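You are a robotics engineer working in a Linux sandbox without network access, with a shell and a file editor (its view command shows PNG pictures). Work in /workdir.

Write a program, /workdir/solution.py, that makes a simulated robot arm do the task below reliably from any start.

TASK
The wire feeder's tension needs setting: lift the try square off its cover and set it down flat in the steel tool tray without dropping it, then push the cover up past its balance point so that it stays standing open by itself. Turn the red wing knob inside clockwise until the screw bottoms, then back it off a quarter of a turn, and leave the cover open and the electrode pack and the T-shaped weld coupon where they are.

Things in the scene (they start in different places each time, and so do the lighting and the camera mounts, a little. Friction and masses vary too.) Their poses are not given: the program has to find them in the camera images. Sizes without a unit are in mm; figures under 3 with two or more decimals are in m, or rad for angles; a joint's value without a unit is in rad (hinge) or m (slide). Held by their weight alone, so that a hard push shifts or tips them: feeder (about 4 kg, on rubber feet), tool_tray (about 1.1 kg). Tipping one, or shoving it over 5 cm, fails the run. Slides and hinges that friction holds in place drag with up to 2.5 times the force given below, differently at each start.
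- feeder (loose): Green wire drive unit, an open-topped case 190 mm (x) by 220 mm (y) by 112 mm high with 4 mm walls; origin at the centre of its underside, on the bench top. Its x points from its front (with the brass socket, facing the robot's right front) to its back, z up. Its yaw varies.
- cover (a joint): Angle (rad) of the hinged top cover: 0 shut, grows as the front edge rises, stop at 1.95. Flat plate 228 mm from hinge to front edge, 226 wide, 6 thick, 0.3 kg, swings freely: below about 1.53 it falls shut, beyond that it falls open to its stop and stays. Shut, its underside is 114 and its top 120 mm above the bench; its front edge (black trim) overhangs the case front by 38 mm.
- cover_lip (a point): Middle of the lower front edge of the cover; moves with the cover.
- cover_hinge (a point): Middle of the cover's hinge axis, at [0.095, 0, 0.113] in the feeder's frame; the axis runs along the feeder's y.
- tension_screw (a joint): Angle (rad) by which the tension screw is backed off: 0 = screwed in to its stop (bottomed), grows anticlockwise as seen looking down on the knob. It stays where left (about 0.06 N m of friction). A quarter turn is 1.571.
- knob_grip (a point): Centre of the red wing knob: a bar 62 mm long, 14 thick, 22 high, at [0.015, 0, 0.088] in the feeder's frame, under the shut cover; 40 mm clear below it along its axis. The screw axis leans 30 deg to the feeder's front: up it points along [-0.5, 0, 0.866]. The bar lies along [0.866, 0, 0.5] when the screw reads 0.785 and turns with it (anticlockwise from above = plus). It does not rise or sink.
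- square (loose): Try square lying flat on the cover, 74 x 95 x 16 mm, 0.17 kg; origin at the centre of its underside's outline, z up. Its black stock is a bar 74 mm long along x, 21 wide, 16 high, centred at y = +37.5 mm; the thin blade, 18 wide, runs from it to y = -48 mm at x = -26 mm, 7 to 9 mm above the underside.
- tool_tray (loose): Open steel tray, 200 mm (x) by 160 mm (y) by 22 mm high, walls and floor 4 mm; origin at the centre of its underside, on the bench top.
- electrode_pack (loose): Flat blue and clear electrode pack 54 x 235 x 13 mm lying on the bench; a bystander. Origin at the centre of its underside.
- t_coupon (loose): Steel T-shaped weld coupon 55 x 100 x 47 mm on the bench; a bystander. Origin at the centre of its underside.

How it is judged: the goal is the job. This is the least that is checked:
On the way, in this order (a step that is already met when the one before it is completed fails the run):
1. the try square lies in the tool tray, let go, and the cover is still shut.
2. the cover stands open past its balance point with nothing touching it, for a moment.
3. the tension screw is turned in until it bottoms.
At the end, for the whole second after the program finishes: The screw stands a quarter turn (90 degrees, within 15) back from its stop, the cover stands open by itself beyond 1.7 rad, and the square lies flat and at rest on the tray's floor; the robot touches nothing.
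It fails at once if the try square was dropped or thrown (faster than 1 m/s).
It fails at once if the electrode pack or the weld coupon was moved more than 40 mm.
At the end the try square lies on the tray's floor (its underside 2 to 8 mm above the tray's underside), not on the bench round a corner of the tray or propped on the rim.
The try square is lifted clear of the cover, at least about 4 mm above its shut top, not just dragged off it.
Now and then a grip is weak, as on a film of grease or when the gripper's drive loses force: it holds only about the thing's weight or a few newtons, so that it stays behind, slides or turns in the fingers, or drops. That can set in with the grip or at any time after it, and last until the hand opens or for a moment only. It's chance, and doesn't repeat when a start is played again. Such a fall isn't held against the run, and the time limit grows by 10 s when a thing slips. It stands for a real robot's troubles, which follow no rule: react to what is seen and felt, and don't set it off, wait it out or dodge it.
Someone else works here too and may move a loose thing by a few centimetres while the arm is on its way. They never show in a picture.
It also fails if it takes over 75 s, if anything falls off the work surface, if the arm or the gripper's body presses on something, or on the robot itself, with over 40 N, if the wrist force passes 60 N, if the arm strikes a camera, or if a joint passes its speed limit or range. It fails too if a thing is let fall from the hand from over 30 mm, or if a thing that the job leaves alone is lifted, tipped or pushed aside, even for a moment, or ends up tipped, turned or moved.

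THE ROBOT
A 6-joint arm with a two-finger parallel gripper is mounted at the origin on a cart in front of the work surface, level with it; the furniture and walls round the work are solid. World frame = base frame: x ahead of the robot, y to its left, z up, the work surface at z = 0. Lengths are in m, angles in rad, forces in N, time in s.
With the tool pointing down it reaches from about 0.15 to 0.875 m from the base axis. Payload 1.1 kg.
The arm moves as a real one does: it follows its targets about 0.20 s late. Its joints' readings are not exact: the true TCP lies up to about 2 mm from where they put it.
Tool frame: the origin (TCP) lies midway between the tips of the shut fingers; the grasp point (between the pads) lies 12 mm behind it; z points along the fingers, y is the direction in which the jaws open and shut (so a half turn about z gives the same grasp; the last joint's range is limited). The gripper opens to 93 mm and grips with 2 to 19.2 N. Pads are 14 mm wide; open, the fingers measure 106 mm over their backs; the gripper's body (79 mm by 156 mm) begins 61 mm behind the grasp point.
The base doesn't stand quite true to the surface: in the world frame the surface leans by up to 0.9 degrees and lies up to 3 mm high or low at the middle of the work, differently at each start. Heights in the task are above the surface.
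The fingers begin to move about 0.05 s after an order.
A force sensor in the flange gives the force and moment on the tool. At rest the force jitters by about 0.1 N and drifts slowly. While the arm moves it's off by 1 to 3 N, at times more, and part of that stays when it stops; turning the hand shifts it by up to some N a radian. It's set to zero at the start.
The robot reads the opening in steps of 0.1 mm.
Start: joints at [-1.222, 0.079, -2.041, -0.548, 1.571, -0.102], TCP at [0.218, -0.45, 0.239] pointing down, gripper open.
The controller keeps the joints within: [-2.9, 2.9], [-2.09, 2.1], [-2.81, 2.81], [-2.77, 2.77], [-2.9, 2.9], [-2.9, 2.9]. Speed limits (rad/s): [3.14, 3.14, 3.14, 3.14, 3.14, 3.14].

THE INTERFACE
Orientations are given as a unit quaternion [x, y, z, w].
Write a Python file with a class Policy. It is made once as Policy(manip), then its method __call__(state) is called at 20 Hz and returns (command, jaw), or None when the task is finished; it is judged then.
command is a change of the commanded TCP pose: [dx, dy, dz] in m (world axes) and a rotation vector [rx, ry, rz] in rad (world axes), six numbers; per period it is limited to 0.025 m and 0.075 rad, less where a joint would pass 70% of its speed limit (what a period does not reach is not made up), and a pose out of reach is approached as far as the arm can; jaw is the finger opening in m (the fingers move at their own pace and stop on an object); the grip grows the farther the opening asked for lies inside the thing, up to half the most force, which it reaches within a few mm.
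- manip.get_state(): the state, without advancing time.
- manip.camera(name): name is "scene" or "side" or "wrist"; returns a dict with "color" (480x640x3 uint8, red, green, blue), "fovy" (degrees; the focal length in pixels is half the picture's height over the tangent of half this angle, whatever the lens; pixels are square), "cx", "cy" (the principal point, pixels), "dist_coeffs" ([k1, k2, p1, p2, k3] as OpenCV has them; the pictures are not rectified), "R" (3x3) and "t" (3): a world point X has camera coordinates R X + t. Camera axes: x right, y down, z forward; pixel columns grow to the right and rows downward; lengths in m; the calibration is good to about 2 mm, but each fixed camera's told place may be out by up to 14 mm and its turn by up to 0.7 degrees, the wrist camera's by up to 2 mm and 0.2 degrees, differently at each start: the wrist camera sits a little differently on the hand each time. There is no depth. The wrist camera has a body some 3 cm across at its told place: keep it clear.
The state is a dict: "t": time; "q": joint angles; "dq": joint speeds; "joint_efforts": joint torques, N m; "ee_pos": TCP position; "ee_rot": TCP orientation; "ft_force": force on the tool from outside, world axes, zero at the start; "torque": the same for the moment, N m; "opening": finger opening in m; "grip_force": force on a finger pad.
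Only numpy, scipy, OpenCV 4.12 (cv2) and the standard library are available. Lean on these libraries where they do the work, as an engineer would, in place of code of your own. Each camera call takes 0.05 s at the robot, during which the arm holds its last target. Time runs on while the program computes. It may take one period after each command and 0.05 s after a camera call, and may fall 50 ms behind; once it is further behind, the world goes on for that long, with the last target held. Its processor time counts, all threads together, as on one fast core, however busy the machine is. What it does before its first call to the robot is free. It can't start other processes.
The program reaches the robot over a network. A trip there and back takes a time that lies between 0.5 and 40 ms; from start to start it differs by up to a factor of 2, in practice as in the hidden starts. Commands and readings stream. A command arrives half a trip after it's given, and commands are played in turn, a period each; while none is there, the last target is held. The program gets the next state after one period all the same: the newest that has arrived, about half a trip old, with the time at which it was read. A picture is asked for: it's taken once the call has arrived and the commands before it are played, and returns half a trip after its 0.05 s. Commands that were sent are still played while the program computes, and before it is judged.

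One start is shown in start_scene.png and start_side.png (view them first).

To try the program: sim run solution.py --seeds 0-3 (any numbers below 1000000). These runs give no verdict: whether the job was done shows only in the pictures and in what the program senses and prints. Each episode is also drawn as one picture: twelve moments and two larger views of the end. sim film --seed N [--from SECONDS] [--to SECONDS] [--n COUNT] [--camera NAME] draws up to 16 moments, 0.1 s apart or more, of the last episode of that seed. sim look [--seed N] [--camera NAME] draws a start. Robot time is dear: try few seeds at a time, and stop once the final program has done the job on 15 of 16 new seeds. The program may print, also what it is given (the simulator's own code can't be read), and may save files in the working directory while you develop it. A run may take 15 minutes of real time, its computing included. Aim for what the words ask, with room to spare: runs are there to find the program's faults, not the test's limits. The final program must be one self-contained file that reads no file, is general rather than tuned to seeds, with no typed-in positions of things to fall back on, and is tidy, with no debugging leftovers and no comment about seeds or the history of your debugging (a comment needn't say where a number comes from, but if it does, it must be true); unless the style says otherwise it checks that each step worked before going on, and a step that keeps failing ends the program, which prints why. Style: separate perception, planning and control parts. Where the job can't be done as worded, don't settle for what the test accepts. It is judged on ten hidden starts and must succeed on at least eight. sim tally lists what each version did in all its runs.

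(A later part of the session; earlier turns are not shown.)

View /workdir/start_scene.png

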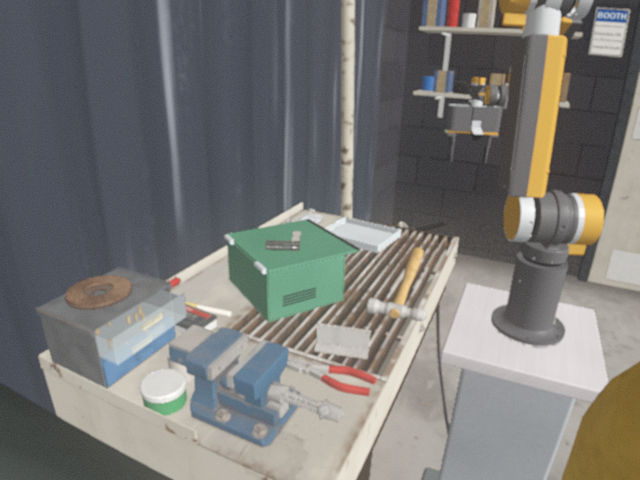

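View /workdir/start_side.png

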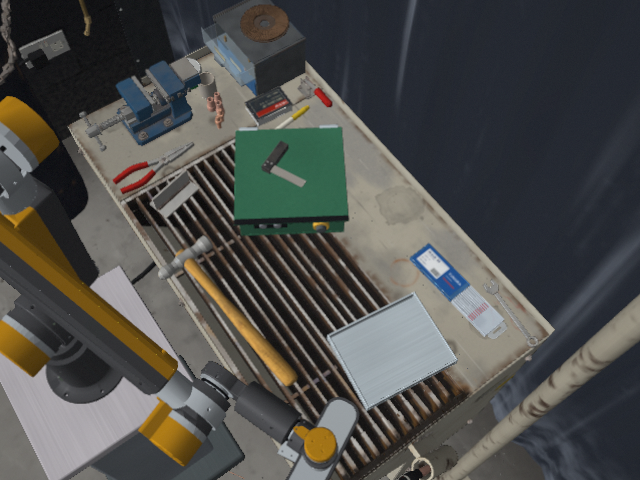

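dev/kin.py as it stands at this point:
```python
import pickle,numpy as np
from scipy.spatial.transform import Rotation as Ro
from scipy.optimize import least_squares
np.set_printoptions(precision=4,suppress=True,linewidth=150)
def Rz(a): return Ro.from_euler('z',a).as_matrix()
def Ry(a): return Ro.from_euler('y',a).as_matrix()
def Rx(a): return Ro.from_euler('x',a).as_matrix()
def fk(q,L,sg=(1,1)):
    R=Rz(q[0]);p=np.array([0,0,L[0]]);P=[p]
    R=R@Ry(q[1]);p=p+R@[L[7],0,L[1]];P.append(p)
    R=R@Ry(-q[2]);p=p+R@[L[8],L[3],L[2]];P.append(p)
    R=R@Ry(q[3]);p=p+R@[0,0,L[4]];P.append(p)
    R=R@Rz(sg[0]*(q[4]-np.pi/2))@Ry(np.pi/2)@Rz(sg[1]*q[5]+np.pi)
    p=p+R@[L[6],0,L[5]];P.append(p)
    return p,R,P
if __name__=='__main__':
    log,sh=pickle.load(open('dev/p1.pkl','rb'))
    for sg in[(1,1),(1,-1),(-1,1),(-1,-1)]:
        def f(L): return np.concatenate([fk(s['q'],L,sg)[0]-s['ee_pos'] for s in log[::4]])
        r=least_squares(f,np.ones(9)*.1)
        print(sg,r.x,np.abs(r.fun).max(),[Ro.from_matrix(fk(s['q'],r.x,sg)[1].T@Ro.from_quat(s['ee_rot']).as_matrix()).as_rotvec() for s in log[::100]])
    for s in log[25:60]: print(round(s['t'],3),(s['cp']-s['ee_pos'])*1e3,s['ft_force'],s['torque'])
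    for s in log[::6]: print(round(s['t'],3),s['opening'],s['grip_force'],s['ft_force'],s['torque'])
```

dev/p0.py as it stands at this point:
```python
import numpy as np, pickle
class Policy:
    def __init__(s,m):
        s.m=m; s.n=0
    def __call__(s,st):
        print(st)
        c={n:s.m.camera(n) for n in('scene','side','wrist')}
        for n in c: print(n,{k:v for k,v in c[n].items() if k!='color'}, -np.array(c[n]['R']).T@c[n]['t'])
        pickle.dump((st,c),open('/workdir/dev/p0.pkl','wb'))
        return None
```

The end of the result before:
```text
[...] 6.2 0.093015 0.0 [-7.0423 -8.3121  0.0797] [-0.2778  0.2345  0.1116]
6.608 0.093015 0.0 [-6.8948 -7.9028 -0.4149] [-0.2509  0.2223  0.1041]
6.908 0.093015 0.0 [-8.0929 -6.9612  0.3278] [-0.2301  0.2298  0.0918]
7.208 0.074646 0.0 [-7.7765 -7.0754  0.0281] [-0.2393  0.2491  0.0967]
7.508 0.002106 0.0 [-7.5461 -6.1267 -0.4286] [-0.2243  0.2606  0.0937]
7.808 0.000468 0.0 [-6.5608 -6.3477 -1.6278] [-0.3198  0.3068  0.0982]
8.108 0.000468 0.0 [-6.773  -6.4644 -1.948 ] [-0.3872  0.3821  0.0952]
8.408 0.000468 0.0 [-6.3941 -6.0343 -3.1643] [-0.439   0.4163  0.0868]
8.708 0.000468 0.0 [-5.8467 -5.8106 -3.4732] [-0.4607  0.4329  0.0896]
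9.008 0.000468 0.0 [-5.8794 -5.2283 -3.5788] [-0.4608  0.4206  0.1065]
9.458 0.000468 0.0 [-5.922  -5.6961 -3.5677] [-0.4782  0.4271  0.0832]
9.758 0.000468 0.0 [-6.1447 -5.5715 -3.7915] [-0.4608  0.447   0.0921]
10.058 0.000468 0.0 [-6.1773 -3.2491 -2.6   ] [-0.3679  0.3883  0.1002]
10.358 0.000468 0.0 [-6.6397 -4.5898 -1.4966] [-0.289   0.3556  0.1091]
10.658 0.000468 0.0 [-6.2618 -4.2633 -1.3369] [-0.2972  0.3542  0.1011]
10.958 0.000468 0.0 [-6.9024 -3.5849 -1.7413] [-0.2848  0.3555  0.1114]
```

```bash
cd /workdir; cat > dev/ik.py <<'E'
import sys; sys.path.insert(0,'dev')
from kin import *
L=[0.2402,0.3952,0.373,0.0511,0.148,0.2013,0,0,0]
def tool(yaw,tilt=0,spin=0): return Rz(yaw)@Ry(-tilt)@Rx(np.pi)@Rz(spin)
def ik(p,R,q0=(-.3,.2,-2.2,-.8,1.9,-1)):
    def f(q):
        a,b,_=fk(q,L); return np.r_[a-p,0.2*Ro.from_matrix(b.T@R).as_rotvec()]
    return least_squares(f,q0).x
if __name__=='__main__':
  for c in[(0.50,0.03),(0.55,0.06),(0.6,0.1)]:
    for yaw in(30,48,68):
        y=np.radians(yaw);F=lambda v:np.r_[c,0]+Rz(y)@np.array(v)
        for nm,p,R in[('pre45',F([-.16,0,.08]),tool(y,.785)),('pre40',F([-.16,0,.08]),tool(y,.7)),('top',F([.12,0,.32]),tool(y,.785)),('knob',F([.015,0,.088]),tool(y,.5236))]:
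            q=ik(p,R);print(c,yaw,nm,q.round(2),fk(q,L)[2][2].round(3))
E
python3 dev/ik.py
python3 - <<'E'
import pickle,cv2,numpy as np
log,sh=pickle.load(open('dev/p1.pkl','rb'))
a=sh[6][2]['color'][...,::-1];b=sh[4][2]['color'][...,::-1];c=sh[1][2]['color'][...,::-1]
cv2.imwrite('m.png',np.vstack([cv2.resize(a[140:330],None,fx=2.5,fy=2.5),np.hstack([cv2.resize(b[150:350,280:480],None,fx=4,fy=4),cv2.resize(c[100:300,260:460],None,fx=4,fy=4)])]))
E
```

View /workdir/m.png

```text
(0.5, 0.03) 30 pre45 [-0.66  0.85 -2.77 -2.41  2.29 -1.05] [ 0.129 -0.036  0.17 ]
(0.5, 0.03) 30 pre40 [-0.62  0.74 -2.78 -2.28  2.2  -1.03] [ 0.135 -0.034  0.185]
(0.5, 0.03) 30 top [-0.07  0.24 -2.09 -1.45  1.98 -0.44] [0.367 0.027 0.368]
(0.5, 0.03) 30 knob [-0.15  0.59 -2.37 -1.81  1.89 -0.61] [0.292 0.007 0.201]
(0.5, 0.03) 48 pre45 [-0.72  0.47 -2.6  -1.51  2.36 -1.56] [ 0.187 -0.097  0.221]
(0.5, 0.03) 48 pre40 [-0.69  0.43 -2.6  -1.5   2.27 -1.51] [ 0.192 -0.091  0.228]
(0.5, 0.03) 48 top [-0.08  0.19 -2.09 -1.26  2.17 -0.74] [0.359 0.023 0.385]
(0.5, 0.03) 48 knob [-0.19  0.54 -2.34 -1.6   2.01 -0.96] [ 0.303 -0.007  0.22 ]
(0.5, 0.03) 68 pre45 [-0.69  0.41 -2.29 -0.85  2.31 -1.98] [ 0.277 -0.16   0.264]
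(0.5, 0.03) 68 pre40 [-0.66  0.4  -2.31 -0.91  2.24 -1.92] [ 0.277 -0.15   0.267]
(0.5, 0.03) 68 top [-0.09  0.1  -2.07 -0.89  2.31 -1.16] [0.35  0.021 0.421]
(0.5, 0.03) 68 knob [-0.21  0.47 -2.28 -1.28  2.09 -1.38] [ 0.324 -0.018  0.248]
(0.55, 0.06) 30 pre45 [-0.48  0.85 -2.65 -2.42  2.21 -0.83] [ 0.172 -0.031  0.152]
(0.55, 0.06) 30 pre40 [-0.44  0.74 -2.65 -2.27  2.13 -0.83] [ 0.178 -0.028  0.17 ]
(0.55, 0.06) 30 top [-0.    0.35 -1.93 -1.43  1.93 -0.39] [0.419 0.049 0.366]
(0.55, 0.06) 30 knob [-0.07  0.64 -2.22 -1.74  1.85 -0.53] [0.343 0.027 0.198]
(0.55, 0.06) 48 pre45 [-0.58  0.57 -2.51 -1.67  2.34 -1.35] [ 0.225 -0.085  0.199]
(0.55, 0.06) 48 pre40 [-0.54  0.53 -2.51 -1.62  2.26 -1.32] [ 0.231 -0.08   0.211]
(0.55, 0.06) 48 top [-0.01  0.31 -1.94 -1.26  2.13 -0.68] [0.411 0.045 0.381]
(0.55, 0.06) 48 knob [-0.11  0.6  -2.2  -1.55  1.99 -0.88] [0.353 0.012 0.215]
(0.55, 0.06) 68 pre45 [-0.57  0.49 -2.22 -0.96  2.34 -1.83] [ 0.314 -0.142  0.25 ]
(0.55, 0.06) 68 pre40 [-0.55  0.47 -2.23 -1.    2.26 -1.78] [ 0.316 -0.132  0.254]
(0.55, 0.06) 68 top [-0.02  0.24 -1.93 -0.94  2.29 -1.08] [0.402 0.042 0.413]
(0.55, 0.06) 68 knob [-0.14  0.55 -2.14 -1.26  2.08 -1.29] [0.373 0.    0.242]
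(0.6, 0.1) 30 pre45 [-0.3   0.84 -2.51 -2.38  2.12 -0.65] [ 0.221 -0.015  0.139]
(0.6, 0.1) 30 pre40 [-0.27  0.75 -2.52 -2.24  2.05 -0.66] [ 0.226 -0.01   0.159]
(0.6, 0.1) 30 top [ 0.06  0.47 -1.76 -1.39  1.89 -0.34] [0.471 0.082 0.364]
(0.6, 0.1) 30 knob [ 0.01  0.7  -2.06 -1.66  1.82 -0.45] [0.394 0.056 0.196]
(0.6, 0.1) 48 pre45 [-0.43  0.66 -2.4  -1.79  2.31 -1.15] [ 0.269 -0.066  0.18 ]
(0.6, 0.1) 48 pre40 [-0.4   0.61 -2.4  -1.71  2.22 -1.14] [ 0.275 -0.06   0.194]
(0.6, 0.1) 48 top [ 0.06  0.44 -1.77 -1.25  2.09 -0.61] [0.465 0.077 0.377]
(0.6, 0.1) 48 knob [-0.03  0.67 -2.04 -1.5   1.96 -0.79] [0.404 0.04  0.21 ]
(0.6, 0.1) 68 pre45 [-0.45  0.57 -2.14 -1.07  2.35 -1.67] [ 0.354 -0.116  0.233]
(0.6, 0.1) 68 pre40 [-0.43  0.56 -2.14 -1.09  2.27 -1.63] [ 0.357 -0.107  0.24 ]
(0.6, 0.1) 68 top [ 0.05  0.38 -1.77 -0.97  2.27 -0.99] [0.455 0.073 0.405]
(0.6, 0.1) 68 knob [-0.05  0.63 -1.98 -1.23  2.06 -1.19] [0.423 0.028 0.235]
```

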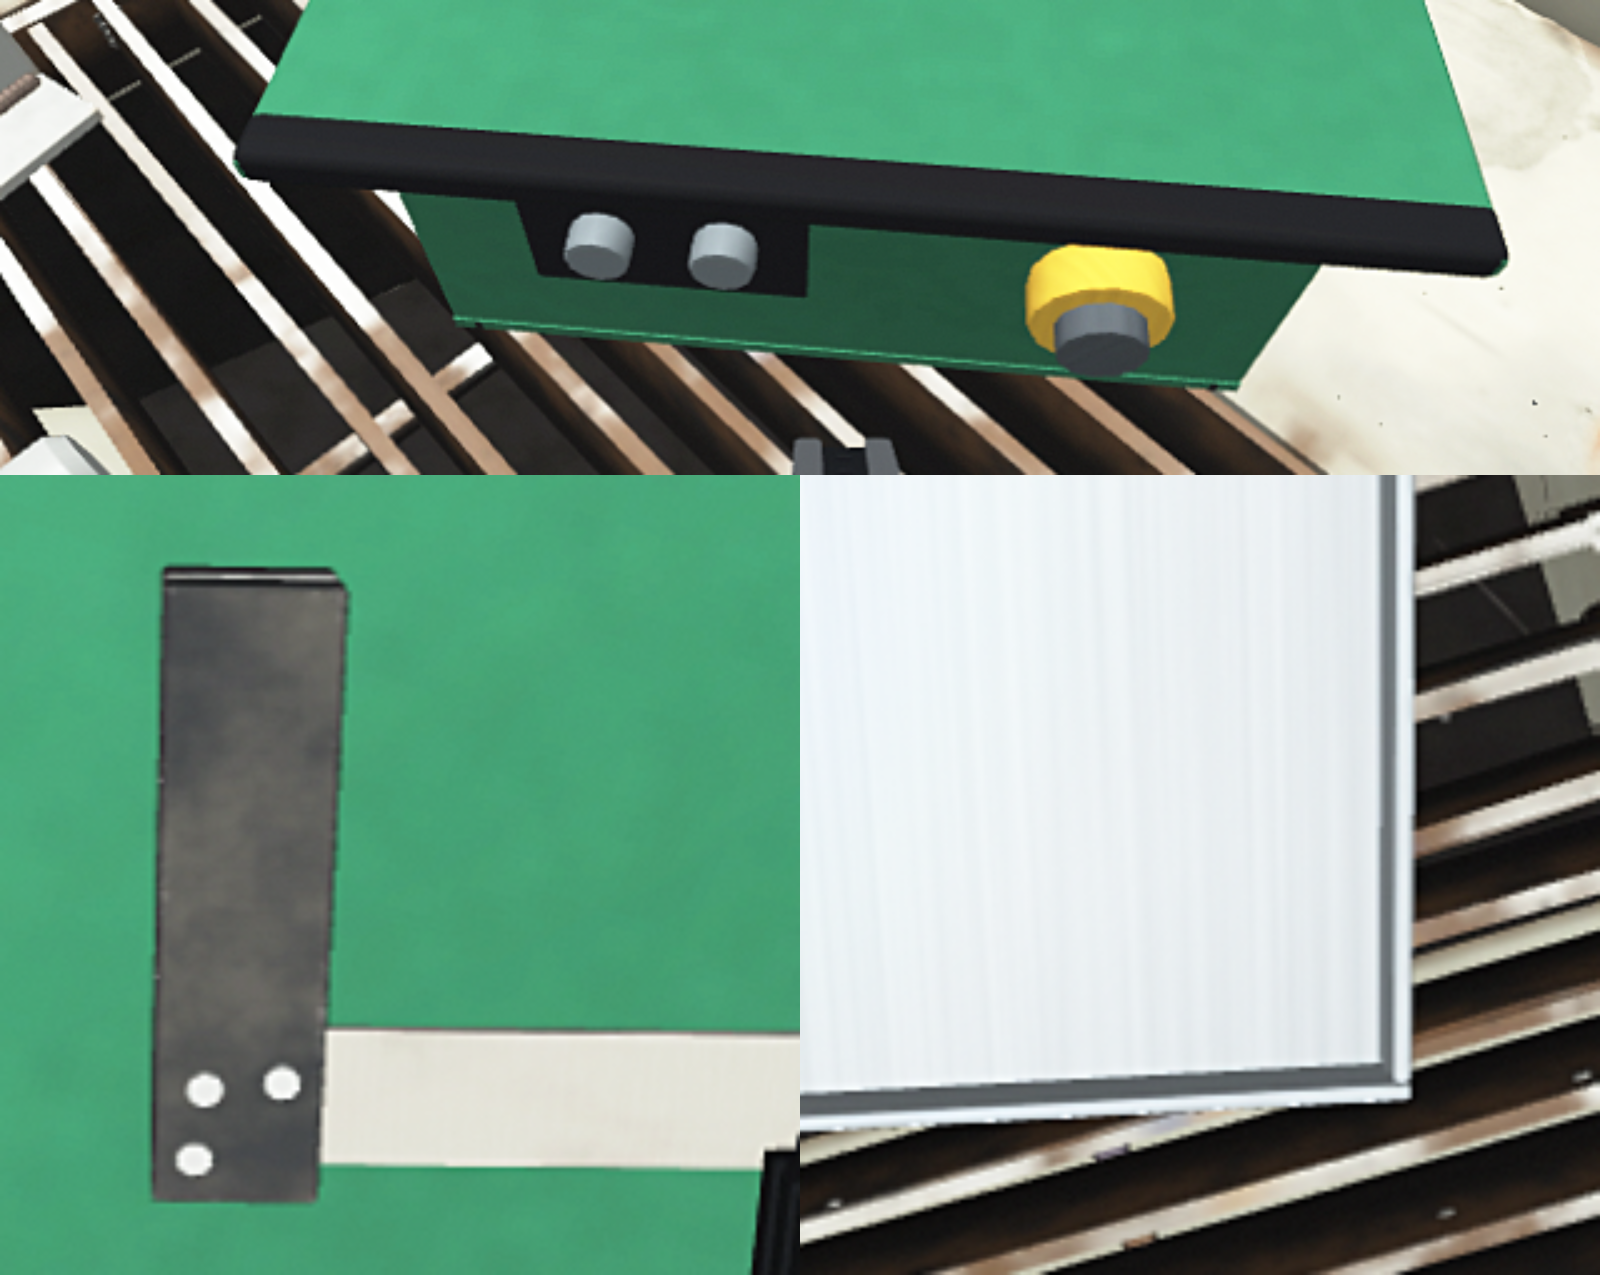

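```bash
cd /workdir; cat > dev/a_head.py <<'E'
"""Set the wire feeder's tension: clear the cover, open it, bottom the screw, back it off.

The file has four parts: perception (pictures to poses), planning (poses to tool poses),
control (tool poses to commands) and the task, which runs the steps and checks each one.
"""
from dataclasses import dataclass

import cv2
import numpy as np
from scipy.optimize import least_squares
from scipy.spatial.transform import Rotation

cv2.setNumThreads(1)

# Sizes of the things, each in its own frame (m, rad).
COVER_TOP, COVER_HALF_WIDTH = 0.120, 0.113
COVER_BACK, COVER_LIP, COVER_TRIM = 0.095, -0.133, 0.010
HINGE = np.array([0.095, 0.0, 0.113])
CASE_TOP, CASE_HALF_LENGTH, CASE_HALF_WIDTH, CASE_WALL = 0.112, 0.095, 0.110, 0.004
KNOB = np.array([0.015, 0.0, 0.088])
KNOB_HALF_SIZE = np.array([0.031, 0.007, 0.011])
SCREW_LEAN = np.radians(30)
SCREW_ALONG_X = np.pi / 4  # the screw's reading when the bar lies in the feeder's x-z plane
QUARTER_TURN = np.pi / 2
STOCK_Y, STOCK_WIDTH, STOCK_TOP, BLADE_TOP = 0.0375, 0.021, 0.016, 0.009
SQUARE_CORNERS = np.array([[-37, 48, 0], [37, 48, 0], [37, 27, 0], [-17, -48, 0], [-35, -48, 0]]) / 1000
TRAY_FLOOR, TRAY_RIM, TRAY_INNER_HALF = 0.004, 0.022, np.array([0.096, 0.076])

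UP = np.array([0.0, 0.0, 1.0])


class StepFailed(Exception):
    """A step cannot be completed; the message says why."""


def wrap(angle, period=2 * np.pi):
    return (angle + period / 2) % period - period / 2


@dataclass
class Pose:
    """Frame of a thing that stands upright."""
    pos: np.ndarray
    yaw: float

    @property
    def rot(self):
        return Rotation.from_euler("z", self.yaw)

    def to_world(self, points):
        return self.rot.apply(np.asarray(points, float)) + self.pos

    def to_local(self, points):
        return self.rot.inv().apply(np.asarray(points, float) - self.pos)

    def distance(self, other):
        return np.linalg.norm((self.pos - other.pos)[:2])


E
cat > dev/b_perc.py <<'E'
# ------------------------------------------------------------------------------ perception

class View:
    """One picture with its calibration."""

    def __init__(self, shot):
        self.image = shot["color"].astype(np.float32)
        self.R, self.t = np.asarray(shot["R"]), np.asarray(shot["t"])
        self.eye = -self.R.T @ self.t
        self.focal = self.image.shape[0] / 2 / np.tan(np.radians(shot["fovy"]) / 2)
        self.centre = np.array([shot["cx"], shot["cy"]])
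        self.dist = np.asarray(shot["dist_coeffs"], float)
        self.hidden = np.zeros(self.image.shape[:2], np.uint8)

    def project(self, points):
        cam = np.asarray(points) @ self.R.T + self.t
        depth = np.maximum(cam[..., 2], 1e-3)
        x, y = np.clip(cam[..., 0] / depth, -1.3, 1.3), np.clip(cam[..., 1] / depth, -1.3, 1.3)
        k1, k2, p1, p2, k3 = self.dist
        r2 = x * x + y * y
        gain = 1 + r2 * (k1 + r2 * (k2 + r2 * k3))
        return self.centre + self.focal * np.stack(
            [x * gain + 2 * p1 * x * y + p2 * (r2 + 2 * x * x),
             y * gain + 2 * p2 * x * y + p1 * (r2 + 2 * y * y)], axis=-1)

    def hide(self, corners):
        """Ignore the part of the picture that a convex body covers."""
        cv2.fillConvexPoly(self.hidden, cv2.convexHull(self.project(corners).astype(np.int32)), 1)

    def sample(self, field, pixels):
        """Values of a per-pixel field at a 2-D array of pixels; NaN where nothing is seen."""
        field = np.where(self.hidden > 0, np.float32(np.nan), field.astype(np.float32))
        return cv2.remap(field, pixels.astype(np.float32), None, cv2.INTER_LINEAR, borderValue=np.nan)

    def plan(self, field, grid, height):
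        """A field drawn from above as if it lay in a level plane; zero where nothing is seen."""
        return np.nan_to_num(self.sample(field, self.project(grid.points(height))))

    @property
    def brightness(self):
        return cv2.cvtColor(self.image, cv2.COLOR_RGB2GRAY)

    def excess(self, channel):
        """By how much one colour channel outshines the other two."""
        planes = list(cv2.split(self.image))
        return planes.pop(channel) - np.maximum(*planes)

    def coloured(self, channel, share):
        return self.excess(channel) > share * self.image[..., channel] + 4


@dataclass
class Grid:
    """Square raster of a level plane: x along the columns, y along the rows."""
    centre: np.ndarray
    reach: float
    cell: float

    def points(self, height):
        steps = np.arange(-round(self.reach / self.cell), round(self.reach / self.cell) + 1) * self.cell
        x, y = np.meshgrid(self.centre[0] + steps, self.centre[1] + steps)
        return np.stack([x, y, np.full_like(x, height)], axis=-1)


def box_corners(low, high):
    return np.stack(np.meshgrid(*zip(low, high)), axis=-1).reshape(-1, 3)


def signed(mask):
    return np.where(mask, np.float32(1), np.float32(-1))


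def match_patches(layers, grid, patches, yaws):
    """Best placing (xy, yaw, score) of a template of weighted rectangles on plan views.

    A patch is (layer, weight, x0, x1, y0, y1), in mm in the thing's frame; the score is the
    weighted mean of the layers' means over the patches.
    """
    size = layers[0].shape[0]
    middle = (size - 1) / 2
    bounds = np.round(np.array([p[2:] for p in patches]) / 1000 / grid.cell).astype(int)
    pad = np.abs(bounds).max()
    span = size - 2 * pad + 1
    best = (None, 0.0, -np.inf)
    for yaw in yaws:
        turn = cv2.getRotationMatrix2D((middle, middle), np.degrees(yaw), 1)
        sums = [cv2.integral(cv2.warpAffine(layer, turn, (size, size)), sdepth=cv2.CV_32F) for layer in layers]
        score = np.zeros((span, span), np.float32)
        for (layer, weight, *_), (x0, x1, y0, y1) in zip(patches, bounds + pad):
            rows = sums[layer][y1:y1 + span] - sums[layer][y0:y0 + span]
            score += (rows[:, x1:x1 + span] - rows[:, x0:x0 + span]) * np.float32(weight / ((x1 - x0) * (y1 - y0)))
        _, peak, _, cell = cv2.minMaxLoc(score)
        if peak > best[2]:
            offset = (np.array(cell) + pad - 0.5 - middle) * grid.cell
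            best = (grid.centre[:2] + Rotation.from_euler("z", yaw).apply([*offset, 0])[:2], yaw, peak)
    return best[0], best[1], best[2] / sum(abs(p[1]) for p in patches)


def frame_patches(layer, weight, x0, x1, y0, y1, width):
    """Four patches that surround a rectangle."""
    return [(layer, weight / 4, *r) for r in ((x0 - width, x0, y0, y1), (x1, x1 + width, y0, y1),
                                              (x0, x1, y0 - width, y0), (x0, x1, y1, y1 + width))]


def fit_rectangle(view, field, guess, rect, height, searches, min_step, free_height):
    """Refine a pose on the edges of a level rectangle (x0, x1, y0, y1) where a field drops outwards.

    Returns None unless the edges that are seen agree and fix the pose.
    """
    x0, x1, y0, y1 = rect
    corners = np.array([[x0, y0, height], [x1, y0, height], [x1, y1, height], [x0, y1, height]])
    sides = np.roll(corners, -1, axis=0) - corners
    shares = np.linspace(0.04, 0.96, 40)
    side_of = np.repeat(np.arange(4), len(shares))
    points = corners[side_of] + sides[side_of] * np.tile(shares, 4)[:, None]
    ahead = points + 0.01 * sides[side_of]
    height_weight = 50.0 if free_height else 5000.0

    def as_pose(x):
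        return Pose(x[:3].copy(), x[3])

    x = np.r_[guess.pos, guess.yaw]
    for search in searches:
        pixels = view.project(as_pose(x).to_world(points))
        along = view.project(as_pose(x).to_world(ahead)) - pixels
        outward = np.c_[-along[:, 1], along[:, 0]] / (np.linalg.norm(along, axis=1, keepdims=True) + 1e-9)
        steps = np.arange(-search, search + 1.0)
        profile = view.sample(field, pixels[:, None] + steps[:, None] * outward[:, None])
        drop = np.nan_to_num(profile[:, :-2] - profile[:, 2:])
        peak = np.clip((drop >= np.maximum(min_step, 0.5 * drop.max(1, keepdims=True))).argmax(1) + 1,
                       1, drop.shape[1] - 2)
        around = np.maximum(np.take_along_axis(drop, peak[:, None] + [-1, 0, 1], 1), 0)
        offset = steps[peak + 1] + around @ [-1, 0, 1] / (around.sum(1) + 1e-9)
        seen = around.max(1) >= min_step
        if seen.sum() < 30:
            return None
        edge = (pixels + offset[:, None] * outward)[seen]

        def misfit(x):
            gap = view.project(as_pose(x).to_world(points[seen])) - edge
            return np.r_[(gap * outward[seen]).sum(1), (x[2] - guess.pos[2]) * height_weight]

        for scale in (search / 3, 1.0):
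            fit = least_squares(misfit, x, loss="cauchy", f_scale=scale, x_scale=[1, 1, 1, 10], max_nfev=8)
            x = fit.x
    support = np.bincount(side_of[seen][np.abs(fit.fun[:-1]) < 1.5], minlength=4) >= 8
    if support.sum() < (3 if free_height else 2) or not (support[::2].any() and support[1::2].any()):
        return None
    return as_pose(x)


COVER_GREEN = (COVER_LIP + COVER_TRIM, COVER_BACK, -COVER_HALF_WIDTH, COVER_HALF_WIDTH)
WORK_AREA = Grid(np.array([0.55, 0.0]), 0.65, 0.006)  # all that the arm can reach in front of it


def search_feeder(view, grid, yaws, bench=0.0):
    """Rough pose of the feeder from its shut green cover."""
    green = view.plan(signed(view.coloured(1, 0.12)), grid, bench + COVER_TOP)
    rect = [1000 * v for v in COVER_GREEN]
    xy, yaw, score = match_patches([green], grid, [(0, 1, *rect)] + frame_patches(0, -1, *rect, 12), yaws)
    return Pose(np.r_[xy, bench], yaw) if score > 0.35 else None


def locate_feeder(view, guess, free_height):
    """Pose of the feeder, with its cover shut, from a close view."""
    rough = search_feeder(view, Grid(guess.pos, 0.23, 0.004), guess.yaw + np.radians(np.arange(-21, 22, 3)),
                          guess.pos[2])
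    return rough and fit_rectangle(view, view.excess(1), rough, COVER_GREEN, COVER_TOP, (20, 6), 8, free_height)


def search_tray(view, grid, yaws, bench=0.0):
    """Rough pose of the tray: a bright, plain rectangle with edges all round it."""
    light = view.plan(view.brightness, grid, bench + TRAY_RIM / 2)
    kernel = np.ones((3, 3), np.uint8)
    darkest, brightest = cv2.erode(light, kernel), cv2.dilate(light, kernel)
    plain = signed((darkest > 0.85 * brightest) & (darkest > 0.5 * np.percentile(light[light > 0], 90)))
    plain[darkest == 0] = 0
    patches = [(0, 1, -88, 88, -68, 68)] + frame_patches(0, -1, -94, 94, -74, 74, 12)
    patches += frame_patches(0, 0.5, -76, 76, -56, 56, 12)
    xy, yaw, score = match_patches([plain], grid, patches, yaws)
    return (Pose(np.r_[xy, bench], yaw), score) if score > 0.3 else (None, score)


def locate_tray(view, guess, free_height):
    """Pose of the tray from a close view: its floor is brighter than its inner walls."""
    rough, _ = search_tray(view, Grid(guess.pos, 0.19, 0.003), guess.yaw + np.radians(np.arange(-21, 22, 3)),
                           guess.pos[2])
    x, y = TRAY_INNER_HALF
    return rough and fit_rectangle(view, view.brightness, rough, (-x, x, -y, y), TRAY_FLOOR, (16, 5), 25,
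                                   free_height)


def square_patches(upside_down):
    """Template on the layers 0: dark steel at the stock's top, 1: bright at the blade, 2: rivets."""
    patches = [(0, 1.0, -37, 37, 27, 48), (1, 0.5, -35, -17, -48, 27),
               (1, -0.1, -41, -35, -48, 20), (1, -0.1, -17, -11, -48, 20),
               (2, 0.1, -35, -19, 30, 45), (2, -0.1, 19, 35, 30, 45)] + frame_patches(0, -0.6, -37, 37, 27, 48, 6)
    return [(*p[:4], -p[5], -p[4]) for p in patches] if upside_down else patches


def locate_square(view, near, reach, yaws, upside_down=False):
    """(pose, score) of the try square lying within reach of a point, at that point's height."""
    light = view.brightness
    white = np.percentile(light[::4, ::4], 99)
    grey = np.ptp(view.image, axis=2) < 0.22 * light + 6
    dark, bright = signed(grey & (light > 0.17 * white) & (light < 0.62 * white)), signed(grey & (light > 0.66 * white))
    xy, patches = near, square_patches(upside_down)
    for cell in (0.003, 0.001):
        grid = Grid(xy, reach + 0.06, cell)
        layers = [view.plan(dark, grid, near[2] + STOCK_TOP), view.plan(bright, grid, near[2] + BLADE_TOP),
                  view.plan(bright, grid, near[2] + STOCK_TOP)]
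        xy, yaw, score = match_patches(layers, grid, patches, yaws)
        reach, yaws = 0.015, yaw + np.radians(np.arange(-5, 5.1, 1))
    return Pose(np.r_[xy, near[2]], yaw), score


E
cat > dev/t1.py <<'E'
exec(open('dev/a_head.py').read()+open('dev/b_perc.py').read())
import pickle,time
np.set_printoptions(precision=4,suppress=True)
log,sh=pickle.load(open('dev/p1.pkl','rb'))
def T(f,*a):
    t=time.time();r=f(*a);print(f.__name__,round(time.time()-t,3),r);return r
V=[View(c) for n,s,c in sh]
f=T(search_feeder,V[0],WORK_AREA,np.radians(np.arange(0,90,4)))
tr,_=T(search_tray,V[0],Grid(np.array([.55,0]),.65,.005),np.radians(np.arange(-90,90,5)))
for i in(2,9):f=T(locate_feeder,V[i],f,True)
for i in(4,6):T(locate_feeder,V[i],f,False)
T(locate_tray,V[1],tr,True)
for i in(2,4,9):T(locate_square,V[i],f.to_world([-.02,0,.12]),0.12,np.radians(np.arange(0,360,6)))
T(locate_square,V[1],np.array([.4,-.2,0]),0.12,np.radians(np.arange(0,360,6)))
for i in range(1,7):
    c=dict(sh[0][2]);c['color']=cv2.imread(f'pics/look_{i}.png')[...,::-1].copy();v=View(c)
    T(search_feeder,v,WORK_AREA,np.radians(np.arange(0,90,4)));T(search_tray,v,WORK_AREA,np.radians(np.arange(-90,90,5)))
E
python3 dev/t1.py
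```

```text
search_feeder 0.205 Pose(pos=array([0.5464, 0.0557, 0.    ]), yaw=np.float64(0.6981317007977318))
search_tray 0.187 (Pose(pos=array([ 0.4561, -0.2828,  0.    ]), yaw=np.float64(-0.2617993877991494)), 0.8883711814880371)
locate_feeder 0.156 Pose(pos=array([0.5604, 0.0523, 0.0029]), yaw=np.float64(0.7098520509141802))
locate_feeder 0.06 Pose(pos=array([0.5609, 0.0531, 0.0025]), yaw=np.float64(0.7100992665780125))
locate_feeder 0.059 Pose(pos=array([0.5609, 0.0517, 0.0028]), yaw=np.float64(0.7111313908991002))
locate_feeder 0.052 Pose(pos=array([0.5617, 0.0538, 0.0022]), yaw=np.float64(0.7069356998623872))
locate_tray 0.053 Pose(pos=array([ 0.467 , -0.2856,  0.0044]), yaw=np.float64(-0.24817588473719523))
locate_square 0.126 (Pose(pos=array([0.539 , 0.0647, 0.1225]), yaw=np.float64(0.9773843811168246)), 0.8342832565307617)
locate_square 0.143 (Pose(pos=array([0.5398, 0.0641, 0.1225]), yaw=np.float64(0.9773843811168246)), 0.8061333656311035)
locate_square 0.088 (Pose(pos=array([0.5396, 0.0655, 0.1225]), yaw=np.float64(0.9773843811168246)), 0.8062045097351074)
locate_square 0.103 (Pose(pos=array([ 0.3993, -0.3096,  0.    ]), yaw=np.float64(1.3788101090755205)), 0.20119354724884034)
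search_feeder 0.135 Pose(pos=array([0.5464, 0.0557, 0.    ]), yaw=np.float64(0.6981317007977318))
search_tray 0.076 (Pose(pos=array([ 0.4528, -0.2814,  0.    ]), yaw=np.float64(-0.2617993877991494)), 0.900603199005127)
search_feeder 0.046 Pose(pos=array([0.5608, 0.1249, 0.    ]), yaw=np.float64(1.117010721276371))
search_tray 0.051 (Pose(pos=array([ 0.4561, -0.3502,  0.    ]), yaw=np.float64(-0.08726646259971647)), 0.9098565101623535)
search_feeder 0.038 Pose(pos=array([0.5142, 0.0287, 0.    ]), yaw=np.float64(0.6981317007977318))
search_tray 0.056 (Pose(pos=array([ 0.4041, -0.3243,  0.    ]), yaw=np.float64(-0.2617993877991494)), 0.7594725608825683)
search_feeder 0.024 Pose(pos=array([0.5248, 0.0311, 0.    ]), yaw=np.float64(0.9075712110370514))
search_tray 0.035 (Pose(pos=array([ 0.4454, -0.3684,  0.    ]), yaw=np.float64(-0.17453292519943295)), 0.8039530754089356)
search_feeder 0.055 Pose(pos=array([0.5478, 0.0726, 0.    ]), yaw=np.float64(0.6981317007977318))
search_tray 0.051 (Pose(pos=array([ 0.4533, -0.3138,  0.    ]), yaw=np.float64(-0.08726646259971647)), 0.8508936882019043)
search_feeder 0.039 Pose(pos=array([0.5682, 0.0718, 0.    ]), yaw=np.float64(0.767944870877505))
search_tray 0.043 (Pose(pos=array([ 0.3987, -0.298 ,  0.    ]), yaw=np.float64(-0.2617993877991494)), 0.8614636421203613)
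```

```bash
cd /workdir; cat > dev/c_plan.py <<'E'
# -------------------------------------------------------------------------------- planning

@dataclass
class ToolPose:
    """TCP pose. The fingers point down, lean by tilt towards the heading and spin about themselves.

    The angles are not wrapped, so that blending two poses never takes the last joint the wrong way round.
    """
    pos: np.ndarray
    heading: float
    tilt: float = 0.0
    spin: float = 0.0

    @property
    def rot(self):
        return Rotation.from_euler("ZYZ", [self.heading, np.pi - self.tilt, np.pi + self.spin])

    @property
    def angles(self):
        return np.array([self.heading, self.tilt, self.spin])

    def shifted(self, offset):
        return ToolPose(self.pos + offset, *self.angles)

    def backed(self, distance):
        return self.shifted(self.rot.apply([0, 0, -distance]))

    def at_height(self, z):
        return self.shifted((z - self.pos[2]) * UP)

    def blend(self, other, share):
        return ToolPose(self.pos + share * (other.pos - self.pos), *(self.angles + share * (other.angles - self.angles)))


def azimuth(point):
    return np.arctan2(point[1], point[0])


def near_azimuth(heading, point):
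    """The turn of a heading that keeps the last joint nearest the middle of its range."""
    return azimuth(point) + wrap(heading - azimuth(point))


def hand_outline():
    """Points on the gripper's body, the wrist camera and the wrist, in the tool frame."""
    body = np.stack(np.meshgrid(np.linspace(-0.04, 0.04, 3), np.linspace(-0.078, 0.078, 5), [-0.073, -0.11, -0.15]), -1)
    return np.vstack([body.reshape(-1, 3), box_corners([0.06, -0.025, -0.16], [0.095, 0.01, -0.125]),
                      box_corners([-0.007, -0.03, -0.04], [0.007, 0.03, 0.0])])


def feeder_clearance(tool, feeder):
    """Distance from the hand to the box round the shut feeder."""
    points = feeder.to_local(tool.rot.apply(hand_outline()) + tool.pos)
    low, high = [COVER_LIP, -COVER_HALF_WIDTH, -1], [COVER_BACK, COVER_HALF_WIDTH, COVER_TOP]
    return np.linalg.norm(points - np.clip(points, low, high), axis=1).min()


def support_under(point, feeder, tray):
    """Name and height of what a thing rests on at this place."""
    x, y, _ = feeder.to_local(point)
    if COVER_LIP < x < COVER_BACK and abs(y) < COVER_HALF_WIDTH:
        return "cover", feeder.pos[2] + COVER_TOP
    if np.all(np.abs(tray.to_local(point)[:2]) < TRAY_INNER_HALF):
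        return "tray", tray.pos[2] + TRAY_FLOOR
    return "bench", feeder.pos[2]


def square_in_tray(square, tray):
    return np.all(np.abs(tray.to_local(square.to_world(SQUARE_CORNERS))[:, :2]) < TRAY_INNER_HALF + 0.001)


def plan_overview(point, heading, distance):
    """Look straight down on a point from a distance above it."""
    return ToolPose(point + distance * UP, near_azimuth(heading, point))


def plan_grasp(square, feeder):
    """Grip the stock across its width, beside the blade, with the hand clear of the feeder."""
    point = square.to_world([-0.001, STOCK_Y, 0.0035])
    headings = [near_azimuth(square.yaw + flip, point) for flip in (0, np.pi)]
    headings = sorted((h for h in headings if abs(h - azimuth(point)) < 2.5), key=lambda h: abs(h - azimuth(point)))
    on_cover = square.pos[2] > feeder.pos[2] + COVER_TOP / 2
    for tilt in (0.0, 0.3, -0.3, 0.55, -0.55):
        for heading in headings:
            grasp = ToolPose(point + 0.005 * abs(tilt) * UP, heading, tilt)
            if on_cover or min(feeder_clearance(grasp.backed(d), feeder) for d in (0, 0.03, 0.06)) > 0.008:
                return grasp
    raise StepFailed("the try square lies too close to the feeder to be gripped")


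def plan_place(tray, tool, square):
    """Tool pose that lays the square, held as it is now, in the middle of the tray and square to it."""
    turn = wrap(tray.yaw - square.yaw, np.pi / 2)
    turn += np.pi / 2 * min(range(-3, 4), key=lambda k: abs(tool.heading + turn + k * np.pi / 2 - azimuth(tray.pos) - 0.6))
    goal = Pose(tray.pos + TRAY_FLOOR * UP, square.yaw + turn)
    goal.pos = goal.to_world([0, -0.006, 0])  # leaves room for the outer finger
    return ToolPose(goal.to_world(square.to_local(tool.pos)), tool.heading + turn, tool.tilt)


def plan_cover_push(feeder, angle, radius=0.210):
    """Shut fingers on an arc round the hinge; angle 0 is level with the hinge, at the front.

    The hand comes in more from the side when the feeder faces the base, which keeps the elbow unfolded.
    """
    heading = np.clip(azimuth(feeder.to_world([COVER_LIP, 0, 0])) + np.radians(58), feeder.yaw, feeder.yaw + 0.35)
    return ToolPose(feeder.to_world(HINGE + radius * np.array([-np.cos(angle), 0, np.sin(angle)])), heading, np.pi / 4)


E
cat > dev/d_ctrl.py <<'E'
# --------------------------------------------------------------------------------- control

PERIOD = 0.05
JAW_OPEN, JAW_SHUT = 0.093, 0.0


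class Interrupted(StepFailed):
    """A motion was stopped by something that was felt."""


class Arm:
    """Motions as generators that yield one command a period."""

    def __init__(self, manip, state):
        self.manip, self.state, self.jaw = manip, state, JAW_OPEN
        self.sent_rot = Rotation.from_quat(state["ee_rot"])
        self.tool = ToolPose(np.array(state["ee_pos"]), azimuth(self.sent_rot.apply([1, 0, 0])))

    @property
    def force(self):
        return np.asarray(self.state["ft_force"])

    @property
    def actual(self):
        """The commanded orientation at the measured position."""
        return ToolPose(np.array(self.state["ee_pos"]), *self.tool.angles)

    def look(self):
        """A wrist picture with the fingers masked out."""
        view = View(self.manip.camera("wrist"))
        rot, half = Rotation.from_quat(self.state["ee_rot"]), self.state["opening"] / 2
        for side in (-1, 1):
            finger = np.vstack([box_corners([-0.008, side * (half - 0.001), 0], [0.008, side * (half + 0.008), 0.001]),
                                box_corners([-0.014, side * (half - 0.001), -0.06], [0.014, side * (half + 0.02), -0.06])])
            view.hide(rot.apply(finger) + self.state["ee_pos"])
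        return view

    def command(self, tool):
        rot = tool.rot
        change = np.r_[tool.pos - self.tool.pos, (rot * self.sent_rot.inv()).as_rotvec()]
        self.tool, self.sent_rot = tool, rot
        return change, self.jaw

    def wait(self, seconds):
        for _ in range(round(seconds / PERIOD)):
            yield self.command(self.tool)

    def settle(self):
        """Wait until the arm has caught up with its target."""
        yield from self.wait(0.15)
        for _ in range(12):
            if np.abs(self.state["dq"]).max() < 0.025:
                break
            yield self.command(self.tool)

    def halt(self):
        """Bring the target back to where the hand is."""
        goal = self.actual
        while (gap := np.linalg.norm(goal.pos - self.tool.pos)) > 1e-6:
            yield self.command(self.tool.blend(goal, min(1.0, 0.02 / gap)))

    def follow(self, path, seconds, max_force=20.0, watch=None):
        """Run along path(0..1), easing in and out; stop if pushed against or if watch() gives a reason."""
        count = max(3, int(np.ceil(seconds / PERIOD)))
        speeds = np.minimum(1.0, 3 * np.minimum(np.arange(count) + 0.5, count - np.arange(count) - 0.5) / count)
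        rest = self.force
        for share in np.cumsum(speeds) / speeds.sum():
            yield self.command(path(share))
            reason = "the hand ran into something" if np.linalg.norm(self.force - rest) > max_force else watch and watch()
            if reason:
                yield from self.halt()
                raise Interrupted(reason)

    def move(self, goal, speed=0.35, turn_speed=1.2, **guards):
        """Straight move with the given top speeds."""
        start = self.tool
        turn = goal.angles - start.angles
        seconds = max(np.linalg.norm(goal.pos - start.pos) / speed,
                      np.hypot(abs(turn[0]) + abs(turn[2]), turn[1]) / turn_speed)
        yield from self.follow(lambda share: start.blend(goal, share), max(1.5 * seconds, 0.25), **guards)

    def creep(self, goal, speed, touch_force):
        """Move slowly to a goal until something is touched; returns whether it was."""
        start, rest = self.tool, self.force
        way = goal.pos - start.pos
        length = np.linalg.norm(way)
        count = int(np.ceil(length / speed / PERIOD))
        for step in range(1, count + 5):
            yield self.command(start.blend(goal, min(1.0, step / count)))
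            if (rest - self.force) @ way / length > touch_force:
                yield from self.halt()
                return True
        return False

    def grip(self, opening):
        """Move the fingers and wait until they stop."""
        self.jaw = opening
        yield from self.wait(0.15)
        for _ in range(20):
            before = self.state["opening"]
            yield self.command(self.tool)
            if abs(self.state["opening"] - before) < 0.0003:
                break


E
cat > dev/e_task.py <<'E'
# ------------------------------------------------------------------------------------ task

ATTEMPTS = 4
ALL_YAWS = np.radians(np.arange(0, 360, 6))
MIN_SQUARE_SCORE = 0.5


class Job:
    """The steps of the task, each with its check."""

    def __init__(self, arm):
        self.arm = arm
        self.feeder = self.tray = None
        self.upside_down = False

    def run(self):
        self.survey()
        yield from self.clear_cover()
        yield from self.open_cover()
        yield from self.set_tension()

    def survey(self):
        """Find the feeder and the tray roughly, in the fixed camera that looks down on the bench."""
        view = View(self.arm.manip.camera("side"))
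        self.feeder = search_feeder(view, WORK_AREA, np.radians(np.arange(2, 90, 4)))  # it faces the right front
        self.tray, _ = search_tray(view, WORK_AREA, np.radians(np.arange(-90, 90, 5)))
        if self.feeder is None or self.tray is None:
            raise StepFailed("the feeder or the tray is not to be seen")

    def travel(self, goal, **limits):
        """Go to a pose by way of a height at which the fingers pass over the feeder and all on it."""
        arm, safe = self.arm, self.feeder.pos[2] + COVER_TOP + 0.035
        if arm.tool.pos[2] < safe - 0.005:
            yield from arm.move(arm.tool.at_height(safe), **limits)
        yield from arm.move(goal.at_height(max(safe, goal.pos[2])), **limits)
        if goal.pos[2] < safe:
            yield from arm.move(goal, **limits)
        yield from arm.settle()

    def view_feeder(self):
        """Measure the shut feeder from above and return the picture."""
        for distance in (0.18, 0.23, 0.21):
            centre = self.feeder.to_world([-0.015, 0, COVER_TOP])
            yield from self.travel(plan_overview(centre, self.feeder.yaw, distance))
            view = self.arm.look()
            feeder = locate_feeder(view, self.feeder, True)
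            if feeder:
                self.feeder = feeder
                return view
        raise StepFailed("the feeder's shut cover is not to be seen from above")

    # The try square

    def clear_cover(self):
        view = yield from self.view_feeder()
        square = self.spot_square(view, self.feeder.to_world([-0.015, 0, 0]))
        for _ in range(ATTEMPTS + 1):
            if square is None:
                square = yield from self.search_square()
            if square_in_tray(square, self.tray):
                return
            try:
                square = yield from self.pick_square(square)
                square = yield from self.place_square(square)
            except Interrupted as reason:
                print(f"trying the square again: {reason}")
                square = None
                yield from self.let_go()
        if square is None or not square_in_tray(square, self.tray):
            raise StepFailed("the try square could not be laid in the tray")

    def spot_square(self, view, near):
        """The square's pose if it is seen lying on the cover, the bench or the tray near a point."""
        found = []
        for height, upside_down in ((COVER_TOP, False), (0.002, False), (0.002, True)):
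            point = np.r_[near[:2], self.feeder.pos[2] + height]
            square, score = locate_square(view, point, 0.16, ALL_YAWS, upside_down)
            support, level = support_under(square.to_world([0, STOCK_Y, 0]), self.feeder, self.tray)
            if score > MIN_SQUARE_SCORE and (support == "cover") == (height == COVER_TOP):
                square.pos[2] = level
                found.append((score - 0.03 * upside_down, square, upside_down))
                if support == "cover" and score > 0.7:
                    break
        if not found:
            return None
        _, square, self.upside_down = max(found, key=lambda entry: entry[0])
        return square

    def search_square(self):
        """Look for the square below the hand, in front of the feeder, in the tray and on the cover."""
        places = [self.arm.tool.pos, self.feeder.to_world([-0.22, 0, 0]), self.tray.pos, self.feeder.pos]
        for place in places:
            self.arm.jaw = JAW_OPEN
            yield from self.travel(plan_overview(place * [1, 1, 0], self.feeder.yaw - 0.3, 0.25))
            view = self.arm.look()
            self.tray = locate_tray(view, self.tray, False) or self.tray
            if square := self.spot_square(view, place):
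                return square
        raise StepFailed("the try square is nowhere to be seen")

    def track_square(self, expected, reach=0.06):
        """Look again at a square whose pose is about known."""
        yaws = expected.yaw + np.radians(np.arange(-30, 31, 5))
        square, score = locate_square(self.arm.look(), expected.pos, reach, yaws, self.upside_down)
        if score < MIN_SQUARE_SCORE:
            raise Interrupted("the square is not where it was expected")
        return square

    def pick_square(self, square):
        """Grip and lift the square; returns its pose in the hand."""
        arm = self.arm
        on_cover = square.pos[2] > self.feeder.pos[2] + COVER_TOP / 2
        arm.jaw = 0.06 if on_cover else 0.045
        yield from self.travel(plan_grasp(square, self.feeder).backed(0.05))
        square = self.track_square(square)
        grasp = plan_grasp(square, self.feeder)
        yield from arm.move(grasp.backed(0.022), speed=0.15)
        yield from arm.settle()
        if self.track_square(square).distance(square) > 0.005:
            raise Interrupted("the square has been moved")
        if (yield from arm.creep(grasp, 0.04, 5.0)):
            if arm.tool.pos[2] > grasp.pos[2] + 0.005:
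                raise Interrupted("a finger landed on something")
            yield from arm.move(arm.tool.backed(0.002))
        yield from arm.grip(JAW_SHUT)
        if reason := self.square_lost():
            raise Interrupted(reason)
        lift = 0.032 * UP
        yield from arm.move(arm.tool.shifted(lift), speed=0.12, watch=self.square_lost)
        yield from arm.settle()
        return self.track_square(Pose(square.pos + lift, square.yaw), 0.025)

    def square_lost(self):
        if abs(self.arm.state["opening"] - STOCK_WIDTH) > 0.004:
            return "the stock is not between the fingers"
        return None

    def place_square(self, square):
        """Lay the held square in the tray; returns where it then lies."""
        arm, grasp = self.arm, self.arm.tool
        place = plan_place(self.tray, grasp, square)
        yield from self.travel(place.shifted(0.15 * UP), watch=self.square_lost)
        for free_height in (True, False):
            view = arm.look()
            tray = locate_tray(view, self.tray, free_height)
            if tray is None and free_height:
                raise StepFailed("the tray is not to be seen from above")
            self.tray = tray or self.tray
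            place = plan_place(self.tray, grasp, square)
            yield from arm.move(place.shifted((0.06 if free_height else 0.012) * UP), speed=0.2, watch=self.square_lost)
            yield from arm.settle()
        touched = yield from arm.creep(place.shifted(-0.008 * UP), 0.015, 3.0)
        print("touch", touched, arm.tool.pos - place.pos)
        yield from arm.wait(0.15)
        yield from self.let_go()
        expected = Pose(place.pos - place.rot.apply(grasp.rot.inv().apply(grasp.pos - square.pos)),
                        square.yaw + place.heading - grasp.heading)
        yield from arm.move(arm.tool.at_height(self.feeder.pos[2] + COVER_TOP + 0.035))
        yield from arm.settle()
        return self.track_square(expected)

    def let_go(self):
        yield from self.arm.grip(0.045)
        yield from self.arm.move(self.arm.tool.backed(0.03), speed=0.2)

    # The cover

    def open_cover(self):
        arm = self.arm
        arm.jaw = JAW_SHUT
        start_angle, end_angle = -0.19, 1.66
        yield from self.travel(plan_cover_push(self.feeder, 0.08, 0.275).shifted(0.025 * UP))
        self.feeder = locate_feeder(arm.look(), self.feeder, False)
        yield from arm.move(plan_cover_push(self.feeder, start_angle + 0.04, 0.255), speed=0.2)
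        yield from arm.settle()
        print(locate_feeder(arm.look(), self.feeder, False))
        yield from arm.move(plan_cover_push(self.feeder, start_angle), speed=0.1, max_force=10)
        yield from arm.follow(lambda s: plan_cover_push(self.feeder, start_angle + s * (end_angle - start_angle)), 3.5, max_force=12)
        yield from arm.settle()
        arm.jaw = 0.04

    def set_tension(self):
        arm = self.arm
        for d in (0.13, 0.09, 0.05):
            yield from arm.move(ToolPose(self.feeder.to_world(KNOB), self.feeder.yaw, 0.4).backed(d))
            yield from arm.settle()
            arm.look()
        arm.manip.camera("side"); arm.manip.camera("scene")
        yield from arm.move(arm.tool.shifted(0.2*UP))
        for h in (0.9, 2.0):
            yield from arm.move(ToolPose(np.array([0.3,0.42,0.38]),h))
            yield from arm.settle()
            arm.manip.camera("scene")


class Policy:
    def __init__(self, manip):
        self.manip = manip
        self.arm = self.steps = None

    def __call__(self, state):
        if self.arm is None:
            self.arm = Arm(self.manip, state)
            self.steps = Job(self.arm).run()
        self.arm.state = state
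        try:
            return next(self.steps, None)
        except StepFailed as reason:
            print(f"stopped at {state['t']:.1f} s: {reason}")
            return None
E
cat > dev/z_wrap.py <<'E'


import pickle as _pk, os as _os, time as _time
_P = Policy
def _trace(name):
    f = globals()[name]
    def g(*a, **k):
        r = f(*a, **k); _ev.append((_now[0], len(_shots)-1, name, repr(r).replace('np.float64',''))); return r
    globals()[name] = g
_ev=[]; _now=[0]; _shots=[]
np.set_printoptions(precision=4,suppress=True)
for _n in [n for n in list(globals()) if n.startswith('locate_') or n in('search_tray',)]: _trace(_n)
class _M:
    def __init__(s,m): s.m=m; s.st=None
    def camera(s,n):
        c=s.m.camera(n); _shots.append((n,s.st,c)); return c
    def get_state(s): return s.m.get_state()
class Policy:
    def __init__(s,m):
        s.m=_M(m); s.p=_P(s.m); s.log=[]; _ev.clear(); _shots.clear()
    def __call__(s,st):
        s.m.st=st; _now[0]=st['t']
        try: r=s.p(st)
        except Exception:
            import traceback; print(traceback.format_exc()); r=None
        a=s.p.arm
        s.log.append(dict(st,cp=a.tool.pos.copy(),ang=a.tool.angles,jaw=a.jaw))
        if r is None:
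            fn='/workdir/dev/rec/%d.pkl'%_time.time_ns()
            _pk.dump((s.log,_shots),open(fn,'wb')); open(fn[:-3]+'txt','w').write('\n'.join('%.2f #%d %s %s'%e for e in _ev)+'\n'); print(fn)
        return r
E
mkdir -p dev/rec; cat > dev/mk.sh <<'E'
cd /workdir; cat dev/a_head.py dev/b_perc.py dev/c_plan.py dev/d_ctrl.py dev/e_task.py > solution.py; cat solution.py $1 dev/z_wrap.py > dev/run.py
E
sh dev/mk.sh; python3 - <<'E'
exec(open('/workdir/solution.py').read())
import sys;sys.path.insert(0,'/workdir/dev')
from ik import tool
print(np.abs(ToolPose(UP,.3,.4,.5).rot.as_matrix()-tool(.3,.4,.5)).max())
E
```

```text
1.6653345369377348e-16
```

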